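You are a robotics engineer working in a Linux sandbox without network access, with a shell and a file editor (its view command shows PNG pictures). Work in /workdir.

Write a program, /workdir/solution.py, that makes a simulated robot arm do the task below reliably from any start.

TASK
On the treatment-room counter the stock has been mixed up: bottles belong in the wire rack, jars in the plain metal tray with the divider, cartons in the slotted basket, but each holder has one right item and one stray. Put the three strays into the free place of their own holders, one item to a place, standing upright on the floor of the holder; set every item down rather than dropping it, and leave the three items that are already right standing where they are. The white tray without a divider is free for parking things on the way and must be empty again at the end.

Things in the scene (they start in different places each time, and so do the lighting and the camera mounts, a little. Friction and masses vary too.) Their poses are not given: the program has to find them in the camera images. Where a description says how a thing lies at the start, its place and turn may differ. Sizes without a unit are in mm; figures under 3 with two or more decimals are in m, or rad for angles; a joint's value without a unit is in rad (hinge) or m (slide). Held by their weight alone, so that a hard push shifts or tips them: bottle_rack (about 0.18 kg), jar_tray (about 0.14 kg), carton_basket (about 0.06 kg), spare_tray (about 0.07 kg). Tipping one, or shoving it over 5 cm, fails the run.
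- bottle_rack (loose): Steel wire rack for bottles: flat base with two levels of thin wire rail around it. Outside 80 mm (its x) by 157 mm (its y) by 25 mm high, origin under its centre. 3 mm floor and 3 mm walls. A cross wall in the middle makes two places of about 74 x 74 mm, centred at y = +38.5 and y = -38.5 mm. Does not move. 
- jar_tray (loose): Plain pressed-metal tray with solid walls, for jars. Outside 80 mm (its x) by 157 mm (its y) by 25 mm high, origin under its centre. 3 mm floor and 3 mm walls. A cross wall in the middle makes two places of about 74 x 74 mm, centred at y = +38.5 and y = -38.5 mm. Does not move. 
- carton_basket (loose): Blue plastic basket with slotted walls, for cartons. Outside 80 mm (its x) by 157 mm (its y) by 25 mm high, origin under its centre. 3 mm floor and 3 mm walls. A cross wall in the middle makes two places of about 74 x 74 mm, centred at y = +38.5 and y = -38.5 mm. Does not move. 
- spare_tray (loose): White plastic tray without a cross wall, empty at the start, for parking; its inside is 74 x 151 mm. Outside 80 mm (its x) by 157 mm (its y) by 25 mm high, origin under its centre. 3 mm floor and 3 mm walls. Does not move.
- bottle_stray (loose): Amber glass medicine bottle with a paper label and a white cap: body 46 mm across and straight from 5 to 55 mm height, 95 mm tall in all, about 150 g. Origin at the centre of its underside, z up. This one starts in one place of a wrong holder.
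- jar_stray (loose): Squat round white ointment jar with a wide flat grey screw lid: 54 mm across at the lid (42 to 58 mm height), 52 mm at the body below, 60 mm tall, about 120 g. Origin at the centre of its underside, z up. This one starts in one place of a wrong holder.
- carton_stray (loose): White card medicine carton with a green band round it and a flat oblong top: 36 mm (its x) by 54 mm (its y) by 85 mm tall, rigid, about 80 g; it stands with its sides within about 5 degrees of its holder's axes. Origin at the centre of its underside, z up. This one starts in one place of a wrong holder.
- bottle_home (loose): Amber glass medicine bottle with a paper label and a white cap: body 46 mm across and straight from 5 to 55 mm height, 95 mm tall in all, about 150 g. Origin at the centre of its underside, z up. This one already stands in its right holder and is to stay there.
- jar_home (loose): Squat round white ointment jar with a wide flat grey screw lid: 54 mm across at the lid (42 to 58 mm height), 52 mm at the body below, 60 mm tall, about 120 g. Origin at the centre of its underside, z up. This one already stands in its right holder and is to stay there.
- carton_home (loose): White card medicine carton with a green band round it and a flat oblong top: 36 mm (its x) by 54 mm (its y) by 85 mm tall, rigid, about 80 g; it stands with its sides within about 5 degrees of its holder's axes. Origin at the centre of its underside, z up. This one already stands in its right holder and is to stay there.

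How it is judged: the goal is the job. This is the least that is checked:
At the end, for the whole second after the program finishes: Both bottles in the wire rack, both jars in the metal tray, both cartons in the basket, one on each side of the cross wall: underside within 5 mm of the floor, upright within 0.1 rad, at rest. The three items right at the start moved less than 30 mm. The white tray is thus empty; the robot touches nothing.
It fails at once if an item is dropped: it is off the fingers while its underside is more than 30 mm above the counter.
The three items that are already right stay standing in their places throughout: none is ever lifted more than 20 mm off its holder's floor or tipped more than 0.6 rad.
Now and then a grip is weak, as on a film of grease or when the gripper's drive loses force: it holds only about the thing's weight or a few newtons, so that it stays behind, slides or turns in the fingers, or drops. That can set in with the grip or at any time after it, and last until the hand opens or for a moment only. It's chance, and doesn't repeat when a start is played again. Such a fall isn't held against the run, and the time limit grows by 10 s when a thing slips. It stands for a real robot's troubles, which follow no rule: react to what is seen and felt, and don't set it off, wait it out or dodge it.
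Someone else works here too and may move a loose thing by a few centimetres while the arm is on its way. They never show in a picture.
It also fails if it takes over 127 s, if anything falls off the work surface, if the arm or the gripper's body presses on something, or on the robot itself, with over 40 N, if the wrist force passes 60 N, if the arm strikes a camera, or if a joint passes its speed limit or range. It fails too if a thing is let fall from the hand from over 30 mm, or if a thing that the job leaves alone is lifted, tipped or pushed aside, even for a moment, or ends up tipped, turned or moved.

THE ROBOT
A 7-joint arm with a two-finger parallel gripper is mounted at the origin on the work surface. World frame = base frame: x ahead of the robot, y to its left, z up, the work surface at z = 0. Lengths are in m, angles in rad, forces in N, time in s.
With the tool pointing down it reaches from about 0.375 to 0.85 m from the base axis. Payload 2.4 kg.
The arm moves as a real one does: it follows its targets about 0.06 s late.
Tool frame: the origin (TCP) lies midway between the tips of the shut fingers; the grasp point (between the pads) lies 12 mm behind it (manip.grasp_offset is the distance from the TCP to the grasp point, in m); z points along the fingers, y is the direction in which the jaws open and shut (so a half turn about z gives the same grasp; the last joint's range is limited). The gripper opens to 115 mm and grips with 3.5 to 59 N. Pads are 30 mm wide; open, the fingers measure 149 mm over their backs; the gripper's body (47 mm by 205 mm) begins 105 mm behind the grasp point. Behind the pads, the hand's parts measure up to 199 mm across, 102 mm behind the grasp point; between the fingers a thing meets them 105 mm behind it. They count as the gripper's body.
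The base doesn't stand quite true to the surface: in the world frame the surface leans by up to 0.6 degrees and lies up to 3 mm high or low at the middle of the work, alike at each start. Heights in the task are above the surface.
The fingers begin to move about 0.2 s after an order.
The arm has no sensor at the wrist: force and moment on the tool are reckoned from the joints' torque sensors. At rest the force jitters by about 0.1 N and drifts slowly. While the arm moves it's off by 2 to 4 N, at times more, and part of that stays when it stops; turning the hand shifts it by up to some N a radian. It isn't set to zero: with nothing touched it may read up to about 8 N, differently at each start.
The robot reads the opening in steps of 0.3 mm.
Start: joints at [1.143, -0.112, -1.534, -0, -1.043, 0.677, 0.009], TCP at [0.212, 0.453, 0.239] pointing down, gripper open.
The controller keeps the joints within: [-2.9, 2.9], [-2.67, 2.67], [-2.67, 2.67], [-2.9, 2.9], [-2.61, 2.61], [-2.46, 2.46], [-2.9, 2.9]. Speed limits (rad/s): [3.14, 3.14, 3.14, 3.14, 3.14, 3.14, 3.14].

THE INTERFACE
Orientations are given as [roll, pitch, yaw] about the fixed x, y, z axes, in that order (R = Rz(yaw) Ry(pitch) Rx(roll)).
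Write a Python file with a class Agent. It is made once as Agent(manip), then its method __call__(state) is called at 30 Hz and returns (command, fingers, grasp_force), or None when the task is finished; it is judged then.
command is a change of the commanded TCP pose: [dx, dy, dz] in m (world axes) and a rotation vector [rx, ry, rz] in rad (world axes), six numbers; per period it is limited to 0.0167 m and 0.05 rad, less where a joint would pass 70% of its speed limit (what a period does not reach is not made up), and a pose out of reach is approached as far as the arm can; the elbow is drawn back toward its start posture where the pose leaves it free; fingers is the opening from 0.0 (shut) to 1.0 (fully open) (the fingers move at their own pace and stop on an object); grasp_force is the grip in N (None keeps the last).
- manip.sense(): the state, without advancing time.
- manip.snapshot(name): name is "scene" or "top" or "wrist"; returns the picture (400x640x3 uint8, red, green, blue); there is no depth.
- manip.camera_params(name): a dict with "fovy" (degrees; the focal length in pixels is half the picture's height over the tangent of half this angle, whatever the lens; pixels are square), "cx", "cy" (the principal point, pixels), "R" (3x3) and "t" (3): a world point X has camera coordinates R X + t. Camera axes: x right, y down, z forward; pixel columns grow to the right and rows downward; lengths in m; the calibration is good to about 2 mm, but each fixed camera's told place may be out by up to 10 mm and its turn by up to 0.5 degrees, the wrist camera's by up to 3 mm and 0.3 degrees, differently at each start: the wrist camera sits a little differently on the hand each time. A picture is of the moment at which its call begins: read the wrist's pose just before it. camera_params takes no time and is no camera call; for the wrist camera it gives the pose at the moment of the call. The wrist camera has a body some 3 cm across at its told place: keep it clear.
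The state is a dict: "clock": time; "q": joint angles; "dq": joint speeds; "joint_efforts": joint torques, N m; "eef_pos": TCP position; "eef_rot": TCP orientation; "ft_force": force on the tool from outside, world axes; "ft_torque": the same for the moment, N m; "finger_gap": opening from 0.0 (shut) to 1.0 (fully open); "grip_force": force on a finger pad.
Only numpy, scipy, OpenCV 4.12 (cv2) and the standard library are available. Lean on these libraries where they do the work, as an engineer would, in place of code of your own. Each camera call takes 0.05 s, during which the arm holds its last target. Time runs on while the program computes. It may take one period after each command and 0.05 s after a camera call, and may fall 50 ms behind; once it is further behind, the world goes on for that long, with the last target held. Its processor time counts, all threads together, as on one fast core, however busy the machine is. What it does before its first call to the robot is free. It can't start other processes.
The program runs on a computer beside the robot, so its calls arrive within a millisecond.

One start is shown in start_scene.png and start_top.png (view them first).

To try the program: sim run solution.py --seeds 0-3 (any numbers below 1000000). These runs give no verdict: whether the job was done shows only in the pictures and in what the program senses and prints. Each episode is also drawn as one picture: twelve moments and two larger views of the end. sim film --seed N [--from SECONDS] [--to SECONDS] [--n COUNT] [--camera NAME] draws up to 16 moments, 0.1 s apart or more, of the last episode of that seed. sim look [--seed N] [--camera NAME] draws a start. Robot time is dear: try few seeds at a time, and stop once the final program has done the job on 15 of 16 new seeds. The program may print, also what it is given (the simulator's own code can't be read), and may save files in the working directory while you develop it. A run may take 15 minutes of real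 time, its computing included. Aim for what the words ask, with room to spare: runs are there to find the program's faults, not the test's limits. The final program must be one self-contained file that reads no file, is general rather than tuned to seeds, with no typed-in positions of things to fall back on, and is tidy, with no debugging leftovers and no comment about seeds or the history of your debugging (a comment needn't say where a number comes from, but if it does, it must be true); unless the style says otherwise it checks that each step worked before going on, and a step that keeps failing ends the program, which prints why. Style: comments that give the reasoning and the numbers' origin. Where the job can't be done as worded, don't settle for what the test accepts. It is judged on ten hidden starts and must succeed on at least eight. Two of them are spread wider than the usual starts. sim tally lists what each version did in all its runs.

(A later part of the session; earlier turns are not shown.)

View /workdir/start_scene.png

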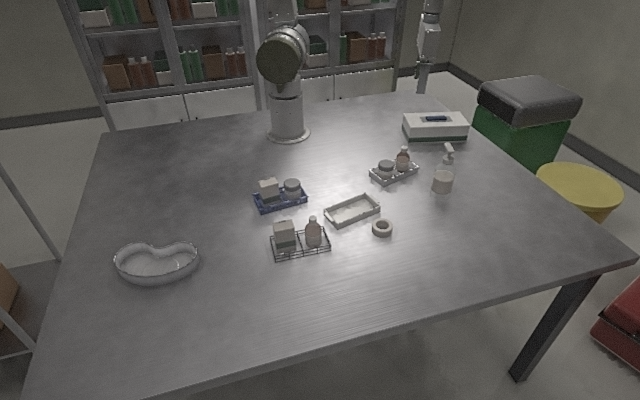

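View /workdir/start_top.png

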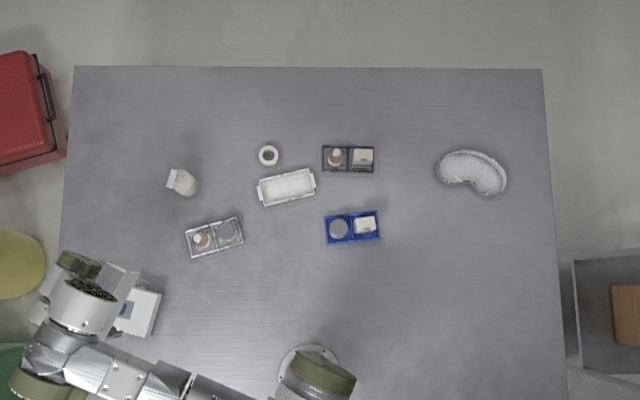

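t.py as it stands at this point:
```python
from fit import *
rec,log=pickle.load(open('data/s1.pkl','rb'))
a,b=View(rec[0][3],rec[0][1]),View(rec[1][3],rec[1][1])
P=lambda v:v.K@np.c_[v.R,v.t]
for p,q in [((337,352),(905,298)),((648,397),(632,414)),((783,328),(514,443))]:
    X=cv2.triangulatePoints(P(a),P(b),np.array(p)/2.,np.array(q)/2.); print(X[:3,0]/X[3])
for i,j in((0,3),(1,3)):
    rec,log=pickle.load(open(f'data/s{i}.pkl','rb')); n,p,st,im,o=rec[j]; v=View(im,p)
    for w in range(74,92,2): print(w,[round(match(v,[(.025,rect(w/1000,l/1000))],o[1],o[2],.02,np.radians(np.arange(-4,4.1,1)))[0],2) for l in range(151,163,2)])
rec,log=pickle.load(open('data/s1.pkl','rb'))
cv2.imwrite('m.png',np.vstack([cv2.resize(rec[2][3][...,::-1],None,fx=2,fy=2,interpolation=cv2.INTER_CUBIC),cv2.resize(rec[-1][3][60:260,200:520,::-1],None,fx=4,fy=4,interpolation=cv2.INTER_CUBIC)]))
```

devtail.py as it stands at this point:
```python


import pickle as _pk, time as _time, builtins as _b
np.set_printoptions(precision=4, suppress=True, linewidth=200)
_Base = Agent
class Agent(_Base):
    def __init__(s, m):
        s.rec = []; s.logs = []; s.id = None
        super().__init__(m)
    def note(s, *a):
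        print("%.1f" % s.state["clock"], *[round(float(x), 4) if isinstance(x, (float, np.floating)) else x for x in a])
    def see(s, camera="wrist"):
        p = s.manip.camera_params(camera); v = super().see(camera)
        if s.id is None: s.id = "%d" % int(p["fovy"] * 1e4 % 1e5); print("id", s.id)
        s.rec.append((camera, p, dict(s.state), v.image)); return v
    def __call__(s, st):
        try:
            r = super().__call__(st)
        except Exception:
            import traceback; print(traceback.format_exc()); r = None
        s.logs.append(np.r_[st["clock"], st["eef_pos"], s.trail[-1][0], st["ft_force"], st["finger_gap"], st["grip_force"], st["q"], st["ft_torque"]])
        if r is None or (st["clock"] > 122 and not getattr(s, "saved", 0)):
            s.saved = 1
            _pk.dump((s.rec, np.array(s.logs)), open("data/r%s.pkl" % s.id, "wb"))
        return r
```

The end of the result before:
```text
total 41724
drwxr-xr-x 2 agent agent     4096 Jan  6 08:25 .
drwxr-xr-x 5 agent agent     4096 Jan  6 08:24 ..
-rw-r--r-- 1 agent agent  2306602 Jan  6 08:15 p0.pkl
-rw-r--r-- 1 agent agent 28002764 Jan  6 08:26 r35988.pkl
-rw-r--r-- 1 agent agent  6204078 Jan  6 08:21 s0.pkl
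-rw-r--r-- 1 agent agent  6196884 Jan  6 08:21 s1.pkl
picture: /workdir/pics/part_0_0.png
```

```bash
cd /workdir; sed -i 's/int(p\["fovy"\] \* 1e4 % 1e5)/int(abs(p["t"][0]) * 1e8 % 1e5)/' devtail.py; cat > t.py <<'E'
import pickle,numpy as np,cv2
np.set_printoptions(precision=4,suppress=True,linewidth=200)
rec,L=pickle.load(open('data/r35988.pkl','rb'))
for a,b in((10.4,13.2),(17.4,19.3),(24.2,25.6)):
    print(L[(L[:,0]>a)&(L[:,0]<b)][::2,:12])
for i,r in enumerate(rec): print(i,r[0],round(r[2]['clock'],1),r[2]['eef_pos'],r[2]['eef_rot'])
T=[rec[i][3][:330,160:480,::-1] for i in (6,7,8,9,10,11,14,15,17,18,21,22,24,25,26,27,32,33)]
cv2.imwrite('m.png',np.vstack([np.hstack(T[i:i+6]) for i in (0,6,12)]))
E
python3 t.py
```

View /workdir/m.png

```text
[[10.4333  0.4587  0.171   0.0964  0.4573  0.1715  0.0805 -3.4519  0.7079 -2.9573  0.7316  0.    ]
 [10.5     0.4571  0.1707  0.0848  0.4574  0.1716  0.0704 -4.059   1.9314 -3.3669  0.7316  0.    ]
 [10.5667  0.4564  0.1706  0.0735  0.4575  0.1717  0.0608 -4.0895  1.2911 -3.3889  0.7316  0.    ]
 [10.6333  0.4563  0.1708  0.0633  0.4576  0.1719  0.0523 -3.5273  1.1385 -3.1835  0.7316  0.    ]
 [10.7     0.4565  0.171   0.0545  0.4576  0.172   0.0454 -3.1238  1.5269 -3.0102  0.7316  0.    ]
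 [10.7667  0.4567  0.1712  0.0472  0.4577  0.172   0.0405 -4.1236  1.6775 -2.9947  0.7316  0.    ]
 [10.8333  0.4569  0.1713  0.0419  0.4577  0.1721  0.0375 -4.0658  1.5816 -2.5158  0.7316  0.    ]
 [10.9     0.4572  0.1715  0.0386  0.4577  0.1721  0.0362 -4.0591  1.9871 -2.6218  0.7316  0.    ]
 [10.9667  0.4576  0.1717  0.0372  0.4577  0.1721  0.036  -4.0749  1.977  -2.9908  0.7316  0.    ]
 [11.0333  0.4582  0.1719  0.0371  0.4577  0.1721  0.036  -4.1473  1.8281 -2.9702  0.7316  0.    ]
 [11.1     0.4587  0.1721  0.0374  0.4577  0.1721  0.036  -4.0383  1.6316 -2.8341  0.7316  0.    ]
 [11.1667  0.4585  0.172   0.0371  0.4577  0.1721  0.036  -4.407   1.496  -3.2098  0.7316  0.    ]
 [11.2833  0.4577  0.1724  0.0366  0.4577  0.1721  0.036  -4.6119  1.5228 -3.6599  0.7316  0.    ]
 [11.35    0.4576  0.1724  0.0365  0.4577  0.1721  0.036  -4.6478  1.5851 -3.5576  0.7316  0.    ]
 [11.4167  0.4576  0.1725  0.0366  0.4577  0.1721  0.036  -4.6612  1.4378 -3.3824  0.7316  0.    ]
 [11.4833  0.4575  0.1725  0.0365  0.4577  0.1721  0.036  -4.6469  1.596  -3.664   0.7188  0.    ]
 [11.55    0.4575  0.1726  0.0365  0.4577  0.1721  0.036  -4.4709  1.7745 -3.5096  0.6651  0.    ]
 [11.6167  0.4576  0.1726  0.0366  0.4577  0.1721  0.036  -4.6369  1.6585 -3.5943  0.596   0.    ]
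 [11.6833  0.4576  0.1727  0.0365  0.4577  0.1721  0.036  -4.4255  1.717  -3.5016  0.527   0.    ]
 [11.75    0.4579  0.1728  0.0366  0.4577  0.1721  0.036  -4.368   1.5112 -4.2862  0.4579 30.7122]
 [11.8167  0.4578  0.1728  0.0366  0.4577  0.1721  0.036  -4.2757  1.4822 -2.7519  0.4579 30.0001]
 [11.8833  0.4578  0.1728  0.0366  0.4577  0.1721  0.036  -4.3966  1.4963 -2.3225  0.4579 29.9997]
 [11.95    0.4578  0.1728  0.0366  0.4577  0.1721  0.036  -4.264   1.482  -2.3029  0.4579 30.0007]
 [12.0167  0.4578  0.1728  0.0366  0.4577  0.1721  0.036  -4.2052  1.5231 -2.1429  0.4579 29.9996]
 [12.0833  0.4578  0.1728  0.0366  0.4577  0.1721  0.036  -4.3069  1.3928 -1.773   0.4579 29.9996]
 [12.15    0.4578  0.1728  0.0366  0.4577  0.1721  0.036  -4.2477  1.4036 -1.0683  0.4579 29.9989]
 [12.2167  0.4578  0.1728  0.0366  0.4577  0.1721  0.036  -4.5524  1.5206 -0.1713  0.4579 29.9982]
 [12.3333  0.4578  0.1728  0.0366  0.4577  0.1721  0.0365 -4.3779  1.4452  0.3901  0.4579 29.9982]
 [12.4     0.4578  0.1728  0.0366  0.4577  0.1721  0.0396 -4.5405  1.4192  0.3644  0.4579 29.9983]
 [12.4667  0.4578  0.1728  0.0366  0.4577  0.1721  0.0466 -4.2982  1.5344 -0.2064  0.4579 29.9984]
 [12.5333  0.455   0.1718  0.0373  0.4577  0.1721  0.0577 -2.716   2.7918 -7.6953  0.4579 30.0005]
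 [12.6     0.449   0.1696  0.0449  0.4577  0.1721  0.0722 -6.1311  1.2754 -8.2838  0.4579 30.0006]
 [12.6667  0.4525  0.1709  0.0615  0.4577  0.1721  0.0887 -4.5858  1.3925 -7.6542  0.4579 30.0002]
 [12.7333  0.4589  0.1733  0.0827  0.4577  0.1721  0.1057 -3.2274  2.3524 -4.897   0.4579 30.0007]
 [12.8     0.4617  0.1744  0.1031  0.4577  0.1721  0.1214 -1.7104  3.1551 -4.4988  0.4579 30.0004]
 [12.8667  0.4616  0.1744  0.1198  0.4577  0.1721  0.1343 -2.9831  1.3365 -3.928   0.4579 30.001 ]
 [12.9333  0.4605  0.1739  0.1332  0.4577  0.1721  0.1434 -3.6219  0.8177 -3.6349  0.4579 30.0005]
 [13.      0.4598  0.1736  0.1427  0.4577  0.1721  0.1484 -2.8822  0.8764 -3.4857  0.4579 30.001 ]
 [13.0667  0.4591  0.1734  0.148   0.4577  0.1721  0.1499 -2.3757  1.0001 -3.3697  0.4579 30.0007]
 [13.1333  0.4582  0.1728  0.1494  0.4577  0.1721  0.15   -2.7547  1.1771 -3.7332  0.4579 30.0001]]
[[17.4167  0.6414  0.2558  0.0462  0.6416  0.2555  0.0443 -0.7877  1.5241 -5.2345  0.4579 27.1984]
 [17.4833  0.6415  0.2558  0.0449  0.6416  0.2555  0.043  -1.1467  0.948  -5.3847  0.4579 27.1984]
 [17.55    0.6415  0.2558  0.0435  0.6416  0.2555  0.0417 -1.1284  0.8658 -5.7033  0.4579 27.198 ]
 [17.6167  0.6415  0.2558  0.0422  0.6416  0.2555  0.0403 -1.4898  0.8514 -6.242   0.4579 27.1994]
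 [17.6833  0.6415  0.2558  0.0409  0.6416  0.2555  0.039  -1.8256  0.962  -6.2401  0.4579 27.1984]
 [17.75    0.6415  0.2558  0.0395  0.6416  0.2555  0.0377 -1.9723  1.5097 -6.0672  0.4579 27.1992]
 [17.8167  0.6415  0.2558  0.0382  0.6416  0.2555  0.0363 -2.0778  1.7114 -5.8379  0.4579 27.199 ]
 [17.8833  0.6415  0.2558  0.0369  0.6416  0.2555  0.035  -1.9172  1.8058 -6.1628  0.4579 27.1994]
 [17.95    0.6416  0.2559  0.0359  0.6416  0.2555  0.0337 -2.0941  1.7464 -2.7183  0.4579 27.1969]
 [18.0167  0.642   0.2561  0.0353  0.6416  0.2555  0.0323 -2.0525  1.6952 -2.1831  0.4579 27.1948]
 [18.0833  0.6421  0.2561  0.0339  0.6416  0.2555  0.031  -1.4715  2.1477 -2.1094  0.4579 27.196 ]
 [18.15    0.6421  0.2561  0.0322  0.6416  0.2555  0.0297 -0.9639  2.0872 -2.2167  0.4553 27.1948]
 [18.2167  0.6421  0.256   0.0306  0.6416  0.2555  0.0283 -1.2444  1.7391 -2.4995  0.4528 27.1931]
 [18.2833  0.6421  0.256   0.0292  0.6416  0.2555  0.0277 -0.669   1.6756 -2.6927  0.4477 27.1848]
 [18.35    0.6421  0.256   0.0287  0.6416  0.2555  0.0277 -0.9582  1.1041 -2.6242  0.4451 31.0464]
 [18.4167  0.6421  0.256   0.0286  0.6416  0.2555  0.0277 -0.8091  0.7521  1.8928  0.4451 34.2407]
 [18.4833  0.6421  0.256   0.0286  0.6416  0.2555  0.0277 -1.0744  0.6754  1.6881  0.4451 33.7863]
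 [18.55    0.6433  0.2561  0.0288  0.6416  0.2555  0.0277  0.8073  0.9211  1.1917  0.4809  2.8191]
 [18.6167  0.6432  0.2562  0.0288  0.6416  0.2555  0.0277 -0.0041  0.6899  1.3774  0.5449  2.9812]
 [18.6833  0.6433  0.2564  0.0288  0.6416  0.2555  0.0277  0.1784  1.3144  1.0165  0.6139  2.7472]
 [18.75    0.6432  0.2563  0.0288  0.6416  0.2555  0.0277 -0.1181  1.0283  1.3231  0.6625  3.1113]
 [18.8167  0.6433  0.2563  0.0289  0.6416  0.2555  0.0277  0.0967  1.1001  1.1954  0.6753  2.9633]
 [18.8833  0.6433  0.2563  0.0289  0.6416  0.2555  0.0277  0.3147  0.8074  1.3709  0.6779  3.0217]
 [18.95    0.6433  0.2563  0.0289  0.6416  0.2555  0.0277  0.296   0.9989  1.2246  0.6779  3.0369]
 [19.0167  0.6433  0.2563  0.0288  0.6416  0.2555  0.0282  0.38    0.6491  1.2623  0.6779  2.9942]
 [19.0833  0.6433  0.2563  0.0289  0.6416  0.2555  0.0313  0.2686  0.9167  1.3253  0.6779  3.0223]
 [19.15    0.6433  0.2563  0.0288  0.6416  0.2555  0.0386  0.566   0.7773  1.1843  0.6779  2.9989]
 [19.2167  0.6415  0.2557  0.029   0.6416  0.2555  0.0505  1.9671  2.8575 -5.1955  0.6779  0.    ]
 [19.2833  0.6331  0.2526  0.0333  0.6416  0.2555  0.0668 -2.8754  1.1482 -9.2349  0.6779  0.    ]]
[[24.2083  0.4846 -0.06    0.0373  0.4836 -0.0598  0.036   0.5748  1.7334 -4.9853  0.573   0.    ]
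 [24.275   0.4841 -0.0599  0.0369  0.4836 -0.0598  0.036   0.6646  1.5991 -4.9854  0.573   0.    ]
 [24.3917  0.4836 -0.0599  0.0365  0.4836 -0.0598  0.036   0.7439  1.4786 -4.675   0.573   0.    ]
 [24.4583  0.4836 -0.0602  0.0365  0.4836 -0.0598  0.036   0.6283  1.1846 -4.6939  0.573   0.    ]
 [24.525   0.4836 -0.0604  0.0365  0.4836 -0.0598  0.036   0.5025  1.4633 -4.5692  0.573   0.    ]
 [24.5917  0.4836 -0.0605  0.0365  0.4836 -0.0598  0.036   0.6906  1.6684 -4.3736  0.5372  0.    ]
 [24.6583  0.4837 -0.0606  0.0365  0.4836 -0.0598  0.036   0.5161  1.7813 -4.5335  0.4732  0.    ]
 [24.725   0.4837 -0.0606  0.0364  0.4836 -0.0598  0.036   0.1669  1.7742 -4.5112  0.4042  0.    ]
 [24.7917  0.4837 -0.0607  0.0364  0.4836 -0.0598  0.036   0.2941  1.6594 -4.5488  0.3326  0.    ]
 [24.8583  0.4837 -0.0607  0.0364  0.4836 -0.0598  0.036   0.6091  1.7405 -4.4085  0.3095 29.9288]
 [24.925   0.4837 -0.0607  0.0364  0.4836 -0.0598  0.036   0.2958  1.8132 -4.1409  0.3095 29.9295]
 [24.9917  0.4837 -0.0607  0.0364  0.4836 -0.0598  0.036   0.2135  1.7459 -4.0964  0.3095 29.9295]
 [25.0583  0.4837 -0.0607  0.0364  0.4836 -0.0598  0.036   0.2934  1.7899 -3.8248  0.3095 29.9303]
 [25.125   0.4837 -0.0607  0.0364  0.4836 -0.0598  0.036   0.2489  1.856  -3.7117  0.3095 29.931 ]
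 [25.1917  0.4837 -0.0607  0.0364  0.4836 -0.0598  0.036   0.2416  1.9602 -3.765   0.3121  9.8722]
 [25.2583  0.4837 -0.0607  0.0363  0.4836 -0.0598  0.036   0.1319  1.8622 -4.1967  0.3121  5.7183]
 [25.325   0.4837 -0.0607  0.0363  0.4836 -0.0598  0.0361  0.0946  1.9711 -4.0605  0.3121  5.5412]
 [25.4417  0.4837 -0.0608  0.0363  0.4836 -0.0598  0.0376  0.1084  1.8586 -4.0987  0.3121  5.5308]
 [25.5083  0.4837 -0.0608  0.0363  0.4836 -0.0598  0.0426  0.3015  1.739  -4.1779  0.3121  5.5309]
 [25.575   0.4824 -0.0606  0.0365  0.4836 -0.0598  0.0517  2.1418  1.0744 -6.4392  0.3121  5.5308]]
0 top 0.0 [0.2084 0.4479 0.23  ] [ 3.1404 -0.0182 -2.0074]
1 wrist 2.7 [0.6341 0.1897 0.2021] [-3.14    0.0008 -1.814 ]
2 wrist 4.0 [0.4693 0.1511 0.1998] [-3.1407  0.001  -1.396 ]
3 wrist 5.5 [ 0.4714 -0.0845  0.2011] [-3.1396 -0.0006 -1.9521]
4 wrist 6.9 [ 0.6548 -0.1597  0.2001] [ 3.1398  0.0006 -1.9542]
5 wrist 8.9 [0.4595 0.1398 0.1969] [ 3.1358  0.0005 -1.3989]
6 wrist 9.9 [0.457  0.1705 0.1194] [ 3.1397 -0.0005 -1.3966]
7 wrist 11.2 [0.4583 0.1721 0.037 ] [-3.1405 -0.0003 -1.396 ]
8 wrist 12.2 [0.4578 0.1728 0.0365] [-3.1411  0.0013 -1.3964]
9 wrist 13.1 [0.4582 0.1728 0.1494] [-3.1402  0.0011 -1.3962]
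10 wrist 14.6 [0.6401 0.2574 0.1504] [-3.141  -0.0006 -1.7607]
11 wrist 15.9 [0.6417 0.2548 0.0742] [ 3.1404  0.0002 -1.7639]
12 wrist 21.9 [ 0.4702 -0.0892  0.1975] [ 3.1386 -0.0016 -1.9001]
13 wrist 23.0 [ 0.4832 -0.0578  0.1195] [ 3.1399  0.0001 -1.9013]
14 wrist 24.3 [ 0.4841 -0.0599  0.0369] [-3.1408  0.001  -1.9033]
15 wrist 25.3 [ 0.4837 -0.0607  0.0363] [-3.1408 -0.0009 -1.9028]
16 wrist 26.2 [ 0.4842 -0.0601  0.1493] [-3.14   -0.0009 -1.9016]
17 wrist 27.9 [0.4573 0.1698 0.1496] [-3.1409 -0.0008 -1.3999]
18 wrist 29.1 [0.4553 0.173  0.0749] [ 3.141   0.0006 -1.3965]
19 wrist 34.7 [ 0.6543 -0.1568  0.2021] [-3.138   0.0001 -1.9   ]
20 wrist 35.9 [ 0.6642 -0.1269  0.1206] [-3.14   -0.0005 -1.901 ]
21 wrist 38.0 [ 0.6631 -0.125   0.0354] [ 3.1397  0.0005 -1.9013]
22 wrist 39.0 [ 0.6634 -0.1274  0.0363] [ 3.141  -0.001  -1.9032]
23 wrist 39.9 [ 0.6635 -0.1274  0.1485] [-3.1416 -0.001  -1.9034]
24 wrist 41.4 [ 0.4812 -0.0596  0.1485] [-3.1409  0.0007 -1.9027]
25 wrist 42.6 [ 0.4817 -0.0603  0.0751] [-3.1415 -0.0006 -1.9017]
26 wrist 47.9 [0.628  0.1853 0.2008] [-3.141   0.0014 -1.7651]
27 wrist 49.0 [0.6278 0.2553 0.1198] [ 3.1404  0.0001 -1.7633]
28 wrist 50.2 [0.6273 0.2583 0.0371] [-3.1404  0.0001 -1.7625]
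29 wrist 51.3 [0.627  0.259  0.0365] [-3.1413  0.0016 -1.7629]
30 wrist 52.2 [0.6274 0.2587 0.149 ] [-3.1406  0.0007 -1.7628]
31 wrist 54.8 [ 0.665  -0.1266  0.1498] [ 3.1413  0.0015 -1.901 ]
32 wrist 56.1 [ 0.6648 -0.1294  0.0747] [ 3.1412 -0.0009 -1.9026]
33 wrist 61.1 [ 0.4746 -0.0895  0.1992] [-3.139  -0.0001 -1.9021]
34 wrist 62.5 [ 0.6539 -0.1596  0.2016] [-3.1408  0.0002 -1.904 ]
35 wrist 64.5 [0.4618 0.1394 0.1971] [ 3.1365 -0.0014 -1.3986]
```

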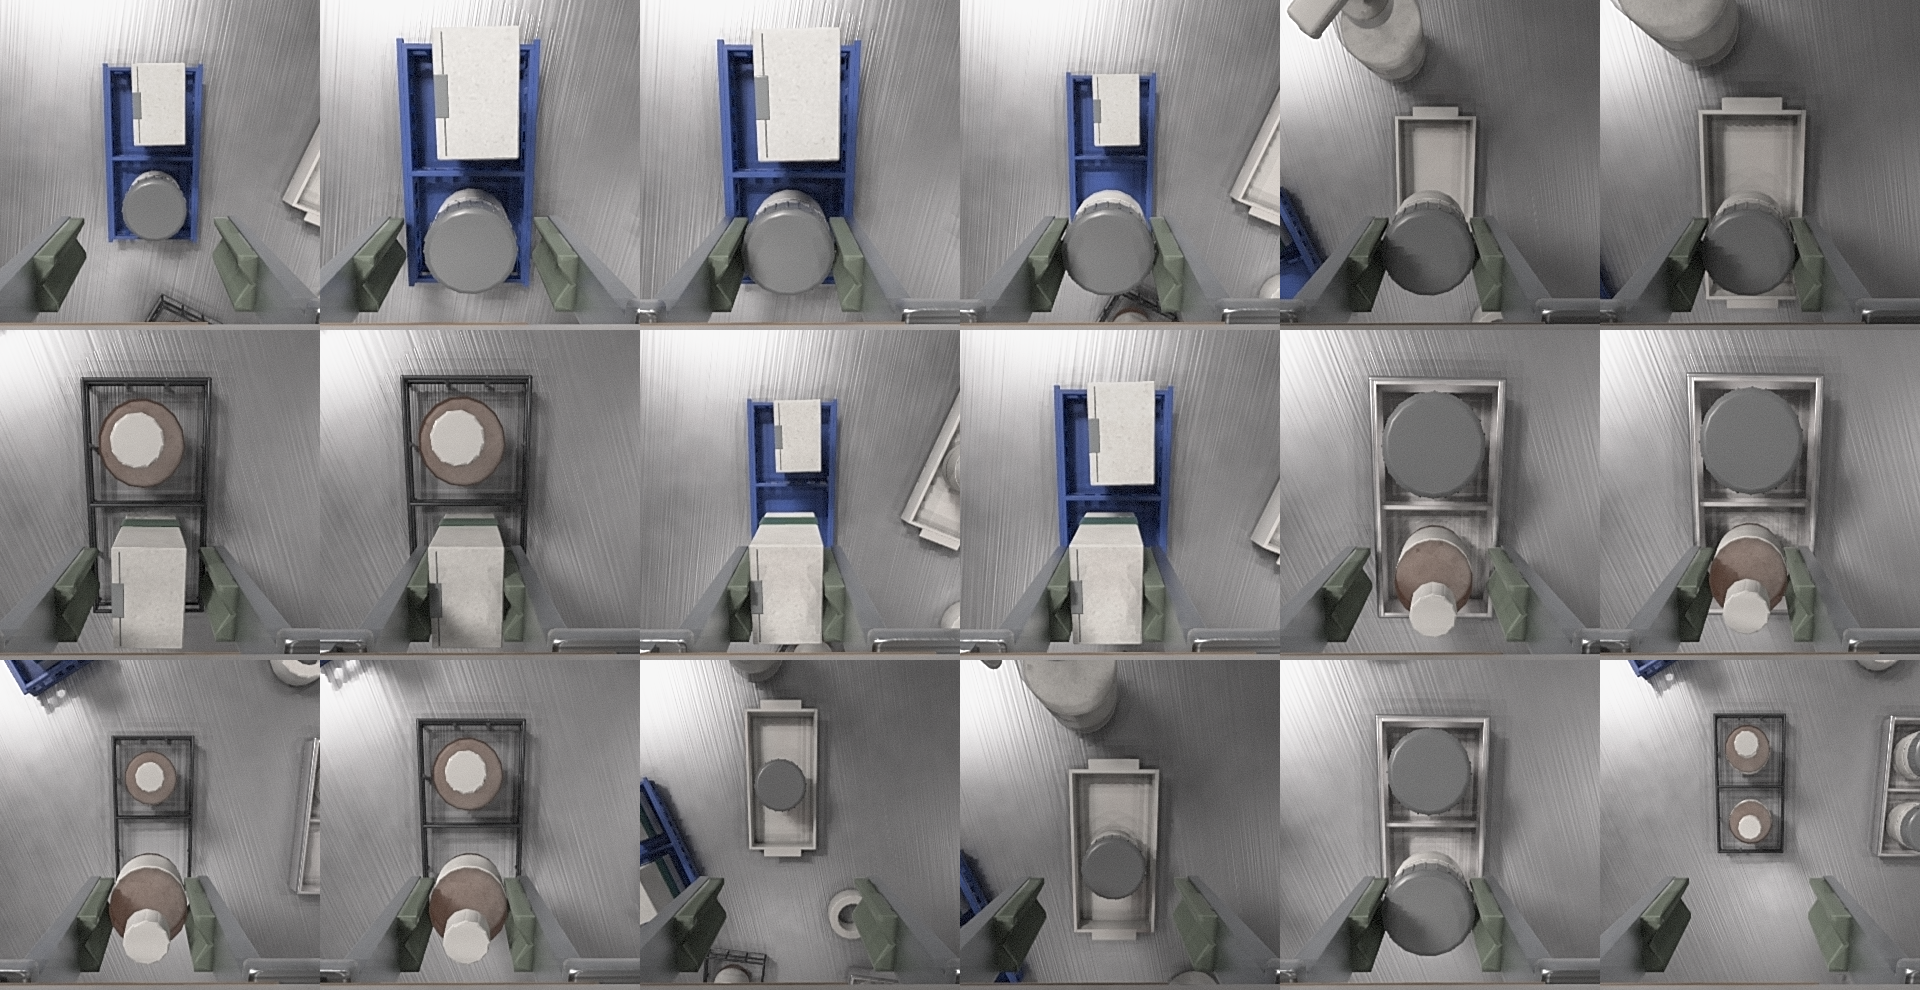

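```bash
cd /workdir; cat > t.py <<'E'
import pickle,numpy as np,cv2
np.set_printoptions(precision=4,suppress=True,linewidth=200)
rec,L=pickle.load(open('data/r35988.pkl','rb'))
last=0
for l in L:
    if abs(l[11]-last)>.5: print(l[[0,3,9,10,11]]); last=l[11]
for a,b in((18.9,19.9),(25.3,26.2),(36,38.1),(52.2,53)):
    M=L[(L[:,0]>a)&(L[:,0]<b)][::2]; print(np.c_[M[:,0],M[:,6],(M[:,1:4]-M[:,4:7])*1000,M[:,7:10],M[:,12:19]])
E
python3 t.py; python3 -c "import matplotlib; print(1)"
```

```text
[11.75    0.0366 -4.2862  0.4579 30.7122]
[11.7833  0.0366 -2.8678  0.4579 30.0016]
[15.7667  0.0756 -4.6991  0.4579 27.8451]
[15.8333  0.0744 -5.9246  0.4579 27.2373]
[18.3167  0.0286  8.2496  0.4451 34.6935]
[18.35    0.0287 -2.6242  0.4451 31.0464]
[18.3833  0.0287  1.6621  0.4451 34.1768]
[18.45    0.0287  0.602   0.4451 33.192 ]
[18.4833  0.0286  1.6881  0.4451 33.7863]
[18.5167  0.0287  1.7743  0.4579  3.4332]
[18.55    0.0288  1.1917  0.4809  2.8191]
[18.5833  0.0288  0.4163  0.5116  2.2915]
[18.6167  0.0288  1.3774  0.5449  2.9812]
[19.1833  0.0289 -0.1689  0.6779  2.3061]
[19.2167  0.029  -5.1955  0.6779  0.    ]
[24.825   0.0364 -5.1272  0.3095 29.9488]
[25.1917  0.0364 -3.765   0.3121  9.8722]
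[25.225   0.0364 -4.0606  0.3121  6.3578]
[25.2583  0.0363 -4.1967  0.3121  5.7183]
[25.6417  0.0409 -7.9124  0.3095 30.1687]
[31.2583  0.04   -2.162   0.3223  0.0085]
[38.5167  0.0359 -3.4405  0.3914 30.1158]
[44.9167  0.0362 -3.1619  0.4042  0.    ]
[50.8     0.0365 -3.3399  0.4579 30.7373]
[50.8333  0.0365 -3.275   0.4579 30.0001]
[58.4333  0.0348 -2.1742  0.4707  0.    ]
[[ 18.9167   0.0277   1.6457   0.8057   1.1786   0.1902   0.9658   1.284    0.3861   0.5314  -1.2502  -0.001   -0.7247   0.6312  -0.9933]
 [ 18.9833   0.0277   1.6727   0.8068   1.1264   0.3595   0.8451   1.204    0.3861   0.5313  -1.2502  -0.001   -0.7247   0.6312  -0.9933]
 [ 19.05     0.0293   1.6755   0.8034  -0.4318   0.522    0.7212   1.2902   0.3861   0.5313  -1.2502  -0.001   -0.7247   0.6312  -0.9933]
 [ 19.1167   0.0344   1.6747   0.8109  -5.5187   0.4286   0.9355   1.3993   0.3861   0.5314  -1.2502  -0.001   -0.7246   0.6312  -0.9933]
 [ 19.1833   0.044    1.603    0.8095 -15.1084   1.0475   1.1657  -0.1689   0.3861   0.5313  -1.2502  -0.0009  -0.725    0.6309  -0.9932]
 [ 19.25     0.0582  -4.5188  -1.355  -28.2543  -0.4963   2.1015  -7.3132   0.3862   0.5291  -1.2498  -0.0003  -0.7332   0.6402  -0.9933]
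 [ 19.3167   0.0763  -9.8821  -3.5466 -36.4046  -3.9694   0.819   -9.2669   0.3857   0.5194  -1.2418   0.0004  -0.7465   0.6587  -0.9933]
 [ 19.3833   0.0972  -4.9786  -2.0283 -35.104   -2.2817   1.6108  -7.6862   0.3852   0.5015  -1.2216   0.0001  -0.7555   0.6765  -0.9933]
 [ 19.45     0.1194   1.9855   0.596  -29.1578   0.5125   2.5275  -3.4988   0.3851   0.4807  -1.1947  -0.0002  -0.7644   0.6977  -0.9933]
 [ 19.5167   0.1411   4.6639   1.8004 -25.1033   0.8438   3.1974  -2.304    0.3853   0.4633  -1.1677  -0.0001  -0.7755   0.7231  -0.9933]
 [ 19.5833   0.1608   3.7012   1.3723 -23.1846   0.8817   3.7692  -2.9592   0.3852   0.4507  -1.142   -0.0001  -0.7877   0.751   -0.9933]
 [ 19.65     0.1771   2.6864   0.896  -20.1945  -0.6113   3.5824  -1.9602   0.3851   0.4418  -1.1165  -0.0001  -0.7978   0.7777  -0.9933]
 [ 19.7167   0.1891   2.5619   0.8972 -15.0307  -0.9101   2.5364  -1.9858   0.3852   0.4354  -1.0923  -0.0001  -0.8051   0.8011  -0.9933]
 [ 19.7833   0.1964   2.6767   0.8822  -8.7448  -0.4007   2.5191  -1.7451   0.3852   0.4312  -1.0721  -0.0002  -0.8101   0.82    -0.9933]
 [ 19.85     0.1995   2.0491   0.5886  -3.4252  -0.9998   2.1864  -2.2394   0.3851   0.4294  -1.0585  -0.0002  -0.8137   0.8337  -0.9933]]
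[[ 25.325    0.0361   0.0399  -0.959    0.2186   0.0946   1.9711  -4.0605  -0.1149  -0.023   -1.8536  -0.0011  -0.9068   0.4036  -1.3534]
 [ 25.4417   0.0376   0.0412  -0.9639  -1.3583   0.1084   1.8586  -4.0987  -0.1149  -0.023   -1.8536  -0.0011  -0.9068   0.4036  -1.3534]
 [ 25.5083   0.0426   0.0276  -0.965   -6.3238   0.3015   1.739   -4.1779  -0.1149  -0.023   -1.8536  -0.0011  -0.9067   0.4037  -1.3534]
 [ 25.575    0.0517  -1.2358  -0.8379 -15.2156   2.1418   1.0744  -6.4392  -0.1149  -0.0236  -1.8538  -0.0011  -0.9069   0.4071  -1.3534]
 [ 25.6417   0.0646  -6.4891   0.0734 -23.7351  -0.7668   2.0861  -7.9124  -0.1146  -0.03    -1.8502  -0.0008  -0.917    0.4188  -1.3534]
 [ 25.7083   0.0803  -6.2427   0.216  -26.4692  -1.4356   2.0977  -5.9254  -0.1141  -0.0442  -1.8368  -0.0009  -0.9296   0.4338  -1.3534]
 [ 25.775    0.0973  -0.6481  -0.3004 -24.2809   0.1164   2.1028  -3.8128  -0.1137  -0.063   -1.8155  -0.0011  -0.9414   0.4496  -1.3534]
 [ 25.8417   0.1138   3.1357  -0.6321 -20.3696   0.3725   2.2916  -3.9228  -0.1134  -0.0817  -1.7917  -0.0012  -0.9553   0.4692  -1.3534]
 [ 25.9083   0.1283   4.0382  -0.7071 -16.5382   0.3801   2.3599  -3.7438  -0.1133  -0.0973  -1.7693  -0.0012  -0.9696   0.4901  -1.3534]
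 [ 25.975    0.1394   3.6183  -0.6895 -12.4712   0.4113   1.5281  -2.0597  -0.1133  -0.1088  -1.7494  -0.0012  -0.9822   0.5093  -1.3534]
 [ 26.0417   0.1464   2.8253  -0.5999  -7.8815   0.5759   2.7133  -1.2137  -0.1133  -0.1163  -1.7329  -0.0012  -0.9921   0.5251  -1.3534]
 [ 26.1083   0.1495   2.0813  -0.5311  -3.6047   0.8024   2.0093  -1.8569  -0.1133  -0.1202  -1.7217  -0.0012  -0.9985   0.5358  -1.3534]
 [ 26.175    0.15     1.147   -0.4193  -0.9809   0.6787   1.7324  -2.8015  -0.1134  -0.1213  -1.7163  -0.0012  -1.002    0.5416  -1.3534]]
[[36.0333  0.1185  1.0923  0.1034  2.4655 -0.5797  0.6851 -2.3441 -0.1819  0.4149 -1.2173 -0.001  -0.7869  0.7197 -1.4223]
 [36.1     0.1155  1.2639  0.1149  5.0685 -0.5793  0.9576 -2.6704 -0.1817  0.4151 -1.2176 -0.001  -0.7871  0.7184 -1.4223]
 [36.1667  0.1106  1.6918 -0.2906  9.3957  0.1135  1.0497 -2.1365 -0.1821  0.4151 -1.2189 -0.0011 -0.7869  0.7155 -1.4222]
 [36.2333  0.1037  1.9337 -1.0308 13.9376  0.8361  1.3981 -1.4507 -0.1828  0.4159 -1.2223 -0.0013 -0.7865  0.71   -1.4221]
 [36.3     0.0952  0.8462 -1.2494 15.2352 -0.0514  1.9996 -2.4833 -0.1833  0.4206 -1.2301 -0.0012 -0.7841  0.7026 -1.422 ]
 [36.3667  0.0856 -0.7311 -1.1957 14.1186 -0.8072  1.2784 -3.1374 -0.1836  0.4284 -1.2409 -0.0012 -0.7795  0.693  -1.4219]
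 [36.4333  0.0755 -1.9871 -1.1214 12.6936 -1.4519  1.7864 -4.0897 -0.1837  0.4372 -1.2521 -0.0011 -0.7738  0.6823 -1.4217]
 [36.5     0.0655 -2.2577 -1.1319 11.7346 -0.8339  2.7441 -4.2198 -0.1836  0.446  -1.2624 -0.0011 -0.7673  0.6708 -1.4215]
 [36.5667  0.0564 -1.9074 -1.3236 10.947  -0.3282  2.4995 -3.0999 -0.1836  0.4543 -1.2715 -0.0011 -0.7607  0.6593 -1.4214]
 [36.6333  0.0486 -1.4957 -1.5212  9.7298 -1.1947  2.8566 -3.2462 -0.1837  0.4621 -1.2794 -0.0011 -0.7545  0.6489 -1.4212]
 [36.7     0.0427 -1.3036 -1.5797  7.819  -1.1161  2.7259 -3.1494 -0.1836  0.4691 -1.2861 -0.0011 -0.7492  0.6399 -1.4211]
 [36.7667  0.0387 -1.2463 -1.663   5.4522 -1.0147  2.0615 -4.049  -0.1837  0.4749 -1.2912 -0.0011 -0.7451  0.6329 -1.421 ]
 [36.8333  0.0367 -1.0852 -1.7305  3.1865 -0.3248  2.4709 -3.1577 -0.1837  0.479  -1.2946 -0.0011 -0.7422  0.6278 -1.4209]
 [36.9     0.036  -0.7158 -1.7788  1.5836  0.1593  2.5669 -3.1629 -0.1836  0.4812 -1.2963 -0.0011 -0.7405  0.6247 -1.4208]
 [36.9667  0.036  -0.135  -1.8508  1.174  -0.03    2.3713 -3.109  -0.1837  0.4817 -1.2965 -0.001  -0.7398  0.6232 -1.4208]
 [37.0333  0.036   0.5651 -1.6839  1.6277  0.2569  2.3546 -3.3285 -0.1837  0.4814 -1.2961 -0.0003 -0.7396  0.6226 -1.4208]
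 [37.1     0.036   0.7707 -1.2657  1.5355  0.3575  2.0663 -3.0143 -0.1833  0.4814 -1.2962  0.0001 -0.7396  0.6221 -1.4208]
 [37.1667  0.036   0.6144 -0.3014  1.1943 -0.0292  2.1609 -3.2039 -0.1822  0.4817 -1.2965  0.0006 -0.7398  0.6221 -1.4208]
 [37.2333  0.036   1.2222  0.4649  1.3086  0.3822  1.8234 -2.6958 -0.1811  0.4818 -1.2962  0.0008 -0.7396  0.6215 -1.4208]
 [37.3     0.036   1.2505  0.8857  1.0331  0.3234  1.488  -2.666  -0.1805  0.4821 -1.2963  0.0008 -0.7396  0.6212 -1.4208]
 [37.3667  0.036   0.6387  1.1378  0.2389  0.4187  1.301  -2.8063 -0.1803  0.4827 -1.2971  0.0008 -0.7397  0.6212 -1.4208]
 [37.4333  0.036   0.2058  1.1777 -0.3828  0.6207  1.2844 -2.782  -0.1803  0.4832 -1.2976  0.0008 -0.7397  0.6211 -1.4208]
 [37.5     0.036   0.2702  1.1449 -0.4579  0.8551  1.0383 -2.7828 -0.1804  0.4833 -1.2976  0.0008 -0.7397  0.621  -1.4208]
 [37.5667  0.036   0.4788  1.1618 -0.3087  0.7388  1.1245 -2.7919 -0.1803  0.4832 -1.2974  0.0008 -0.7396  0.6208 -1.4208]
 [37.6333  0.036   0.3091  1.1614 -0.3814  1.014   0.9448 -2.7775 -0.1803  0.4833 -1.2974  0.0007 -0.7401  0.6206 -1.4208]
 [37.7     0.036  -0.3816  1.27   -0.5651  0.1826  1.051  -2.7316 -0.1803  0.4833 -1.2975  0.0008 -0.7413  0.6207 -1.4208]
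 [37.7667  0.036  -0.6216  1.3536 -0.5701  0.2186  0.8829 -2.5005 -0.1803  0.4833 -1.2975  0.0008 -0.7419  0.6207 -1.4208]
 [37.8333  0.036  -0.7259  1.3497 -0.536   0.5482  1.0831 -2.3616 -0.1803  0.4832 -1.2974  0.0008 -0.7422  0.6207 -1.4208]
 [37.9     0.036  -0.787   1.3603 -0.6321  0.2786  0.9595 -2.2996 -0.1803  0.4833 -1.2975  0.0008 -0.7426  0.6202 -1.4208]
 [37.9667  0.036  -0.7351  1.3646 -0.6363  0.2415  1.039  -2.5362 -0.1803  0.4833 -1.2975  0.0008 -0.7427  0.6199 -1.4208]
 [38.0833  0.036  -0.7309  1.3418 -0.623   0.2738  1.1415 -2.4393 -0.1803  0.4833 -1.2975  0.0008 -0.7429  0.6197 -1.4207]]
[[52.2667  0.15   -0.6094 -0.2143 -1.9435 -1.9214  0.8845 -7.9859  0.3975  0.4106 -1.1694 -0.0003 -0.8095  0.7542 -0.9813]
 [52.3333  0.15   -0.5593  0.3146 -1.6809 -1.8125  1.1646 -7.562   0.3976  0.4104 -1.1692 -0.0004 -0.8095  0.7544 -0.9813]
 [52.4     0.15   -0.2279  1.6586 -1.1826 -1.7686  0.9346 -7.2581  0.3975  0.41   -1.1687 -0.0008 -0.8092  0.7543 -0.9813]
 [52.4667  0.15   -0.888   3.9584 -1.5901 -1.6979  0.7836 -7.9414  0.3974  0.4101 -1.1693 -0.0007 -0.8095  0.7544 -0.9827]
 [52.5333  0.15   -0.9496  7.0981 -0.8275 -2.4717  1.8095 -8.1858  0.396   0.4088 -1.1695 -0.0003 -0.8098  0.7544 -0.9852]
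 [52.6     0.15    0.1686  9.1457  1.3595 -1.0319  1.9021 -7.2388  0.3907  0.4047 -1.1706 -0.0006 -0.8099  0.7542 -0.9889]
 [52.6667  0.15   -0.0984 10.2026  2.1328 -0.3164  1.6397 -7.2027  0.3823  0.3996 -1.1752 -0.0007 -0.8113  0.7538 -0.9942]
 [52.7333  0.15   -0.9331 11.4928  1.0501 -0.7239  1.9074 -7.2675  0.3719  0.3945 -1.1831 -0.0006 -0.8138  0.7503 -1.0011]
 [52.8     0.15   -1.552  13.1184 -0.2474 -0.2162  2.525  -7.2107  0.3594  0.3887 -1.1921 -0.0006 -0.8162  0.746  -1.0098]
 [52.8667  0.15   -1.7837 15.0418 -0.8005 -0.4331  2.5738 -5.9932  0.3446  0.3819 -1.201  -0.0006 -0.8186  0.7416 -1.0205]
 [52.9333  0.15   -1.6623 17.2801 -0.6709 -0.5246  2.6589 -5.6418  0.3275  0.3741 -1.2099 -0.0006 -0.8211  0.7371 -1.033 ]]
Traceback (most recent call last):
  File "<string>", line 1, in <module>
    import matplotlib; print(1)
    ^^^^^^^^^^^^^^^^^
ModuleNotFoundError: No module named 'matplotlib'
```

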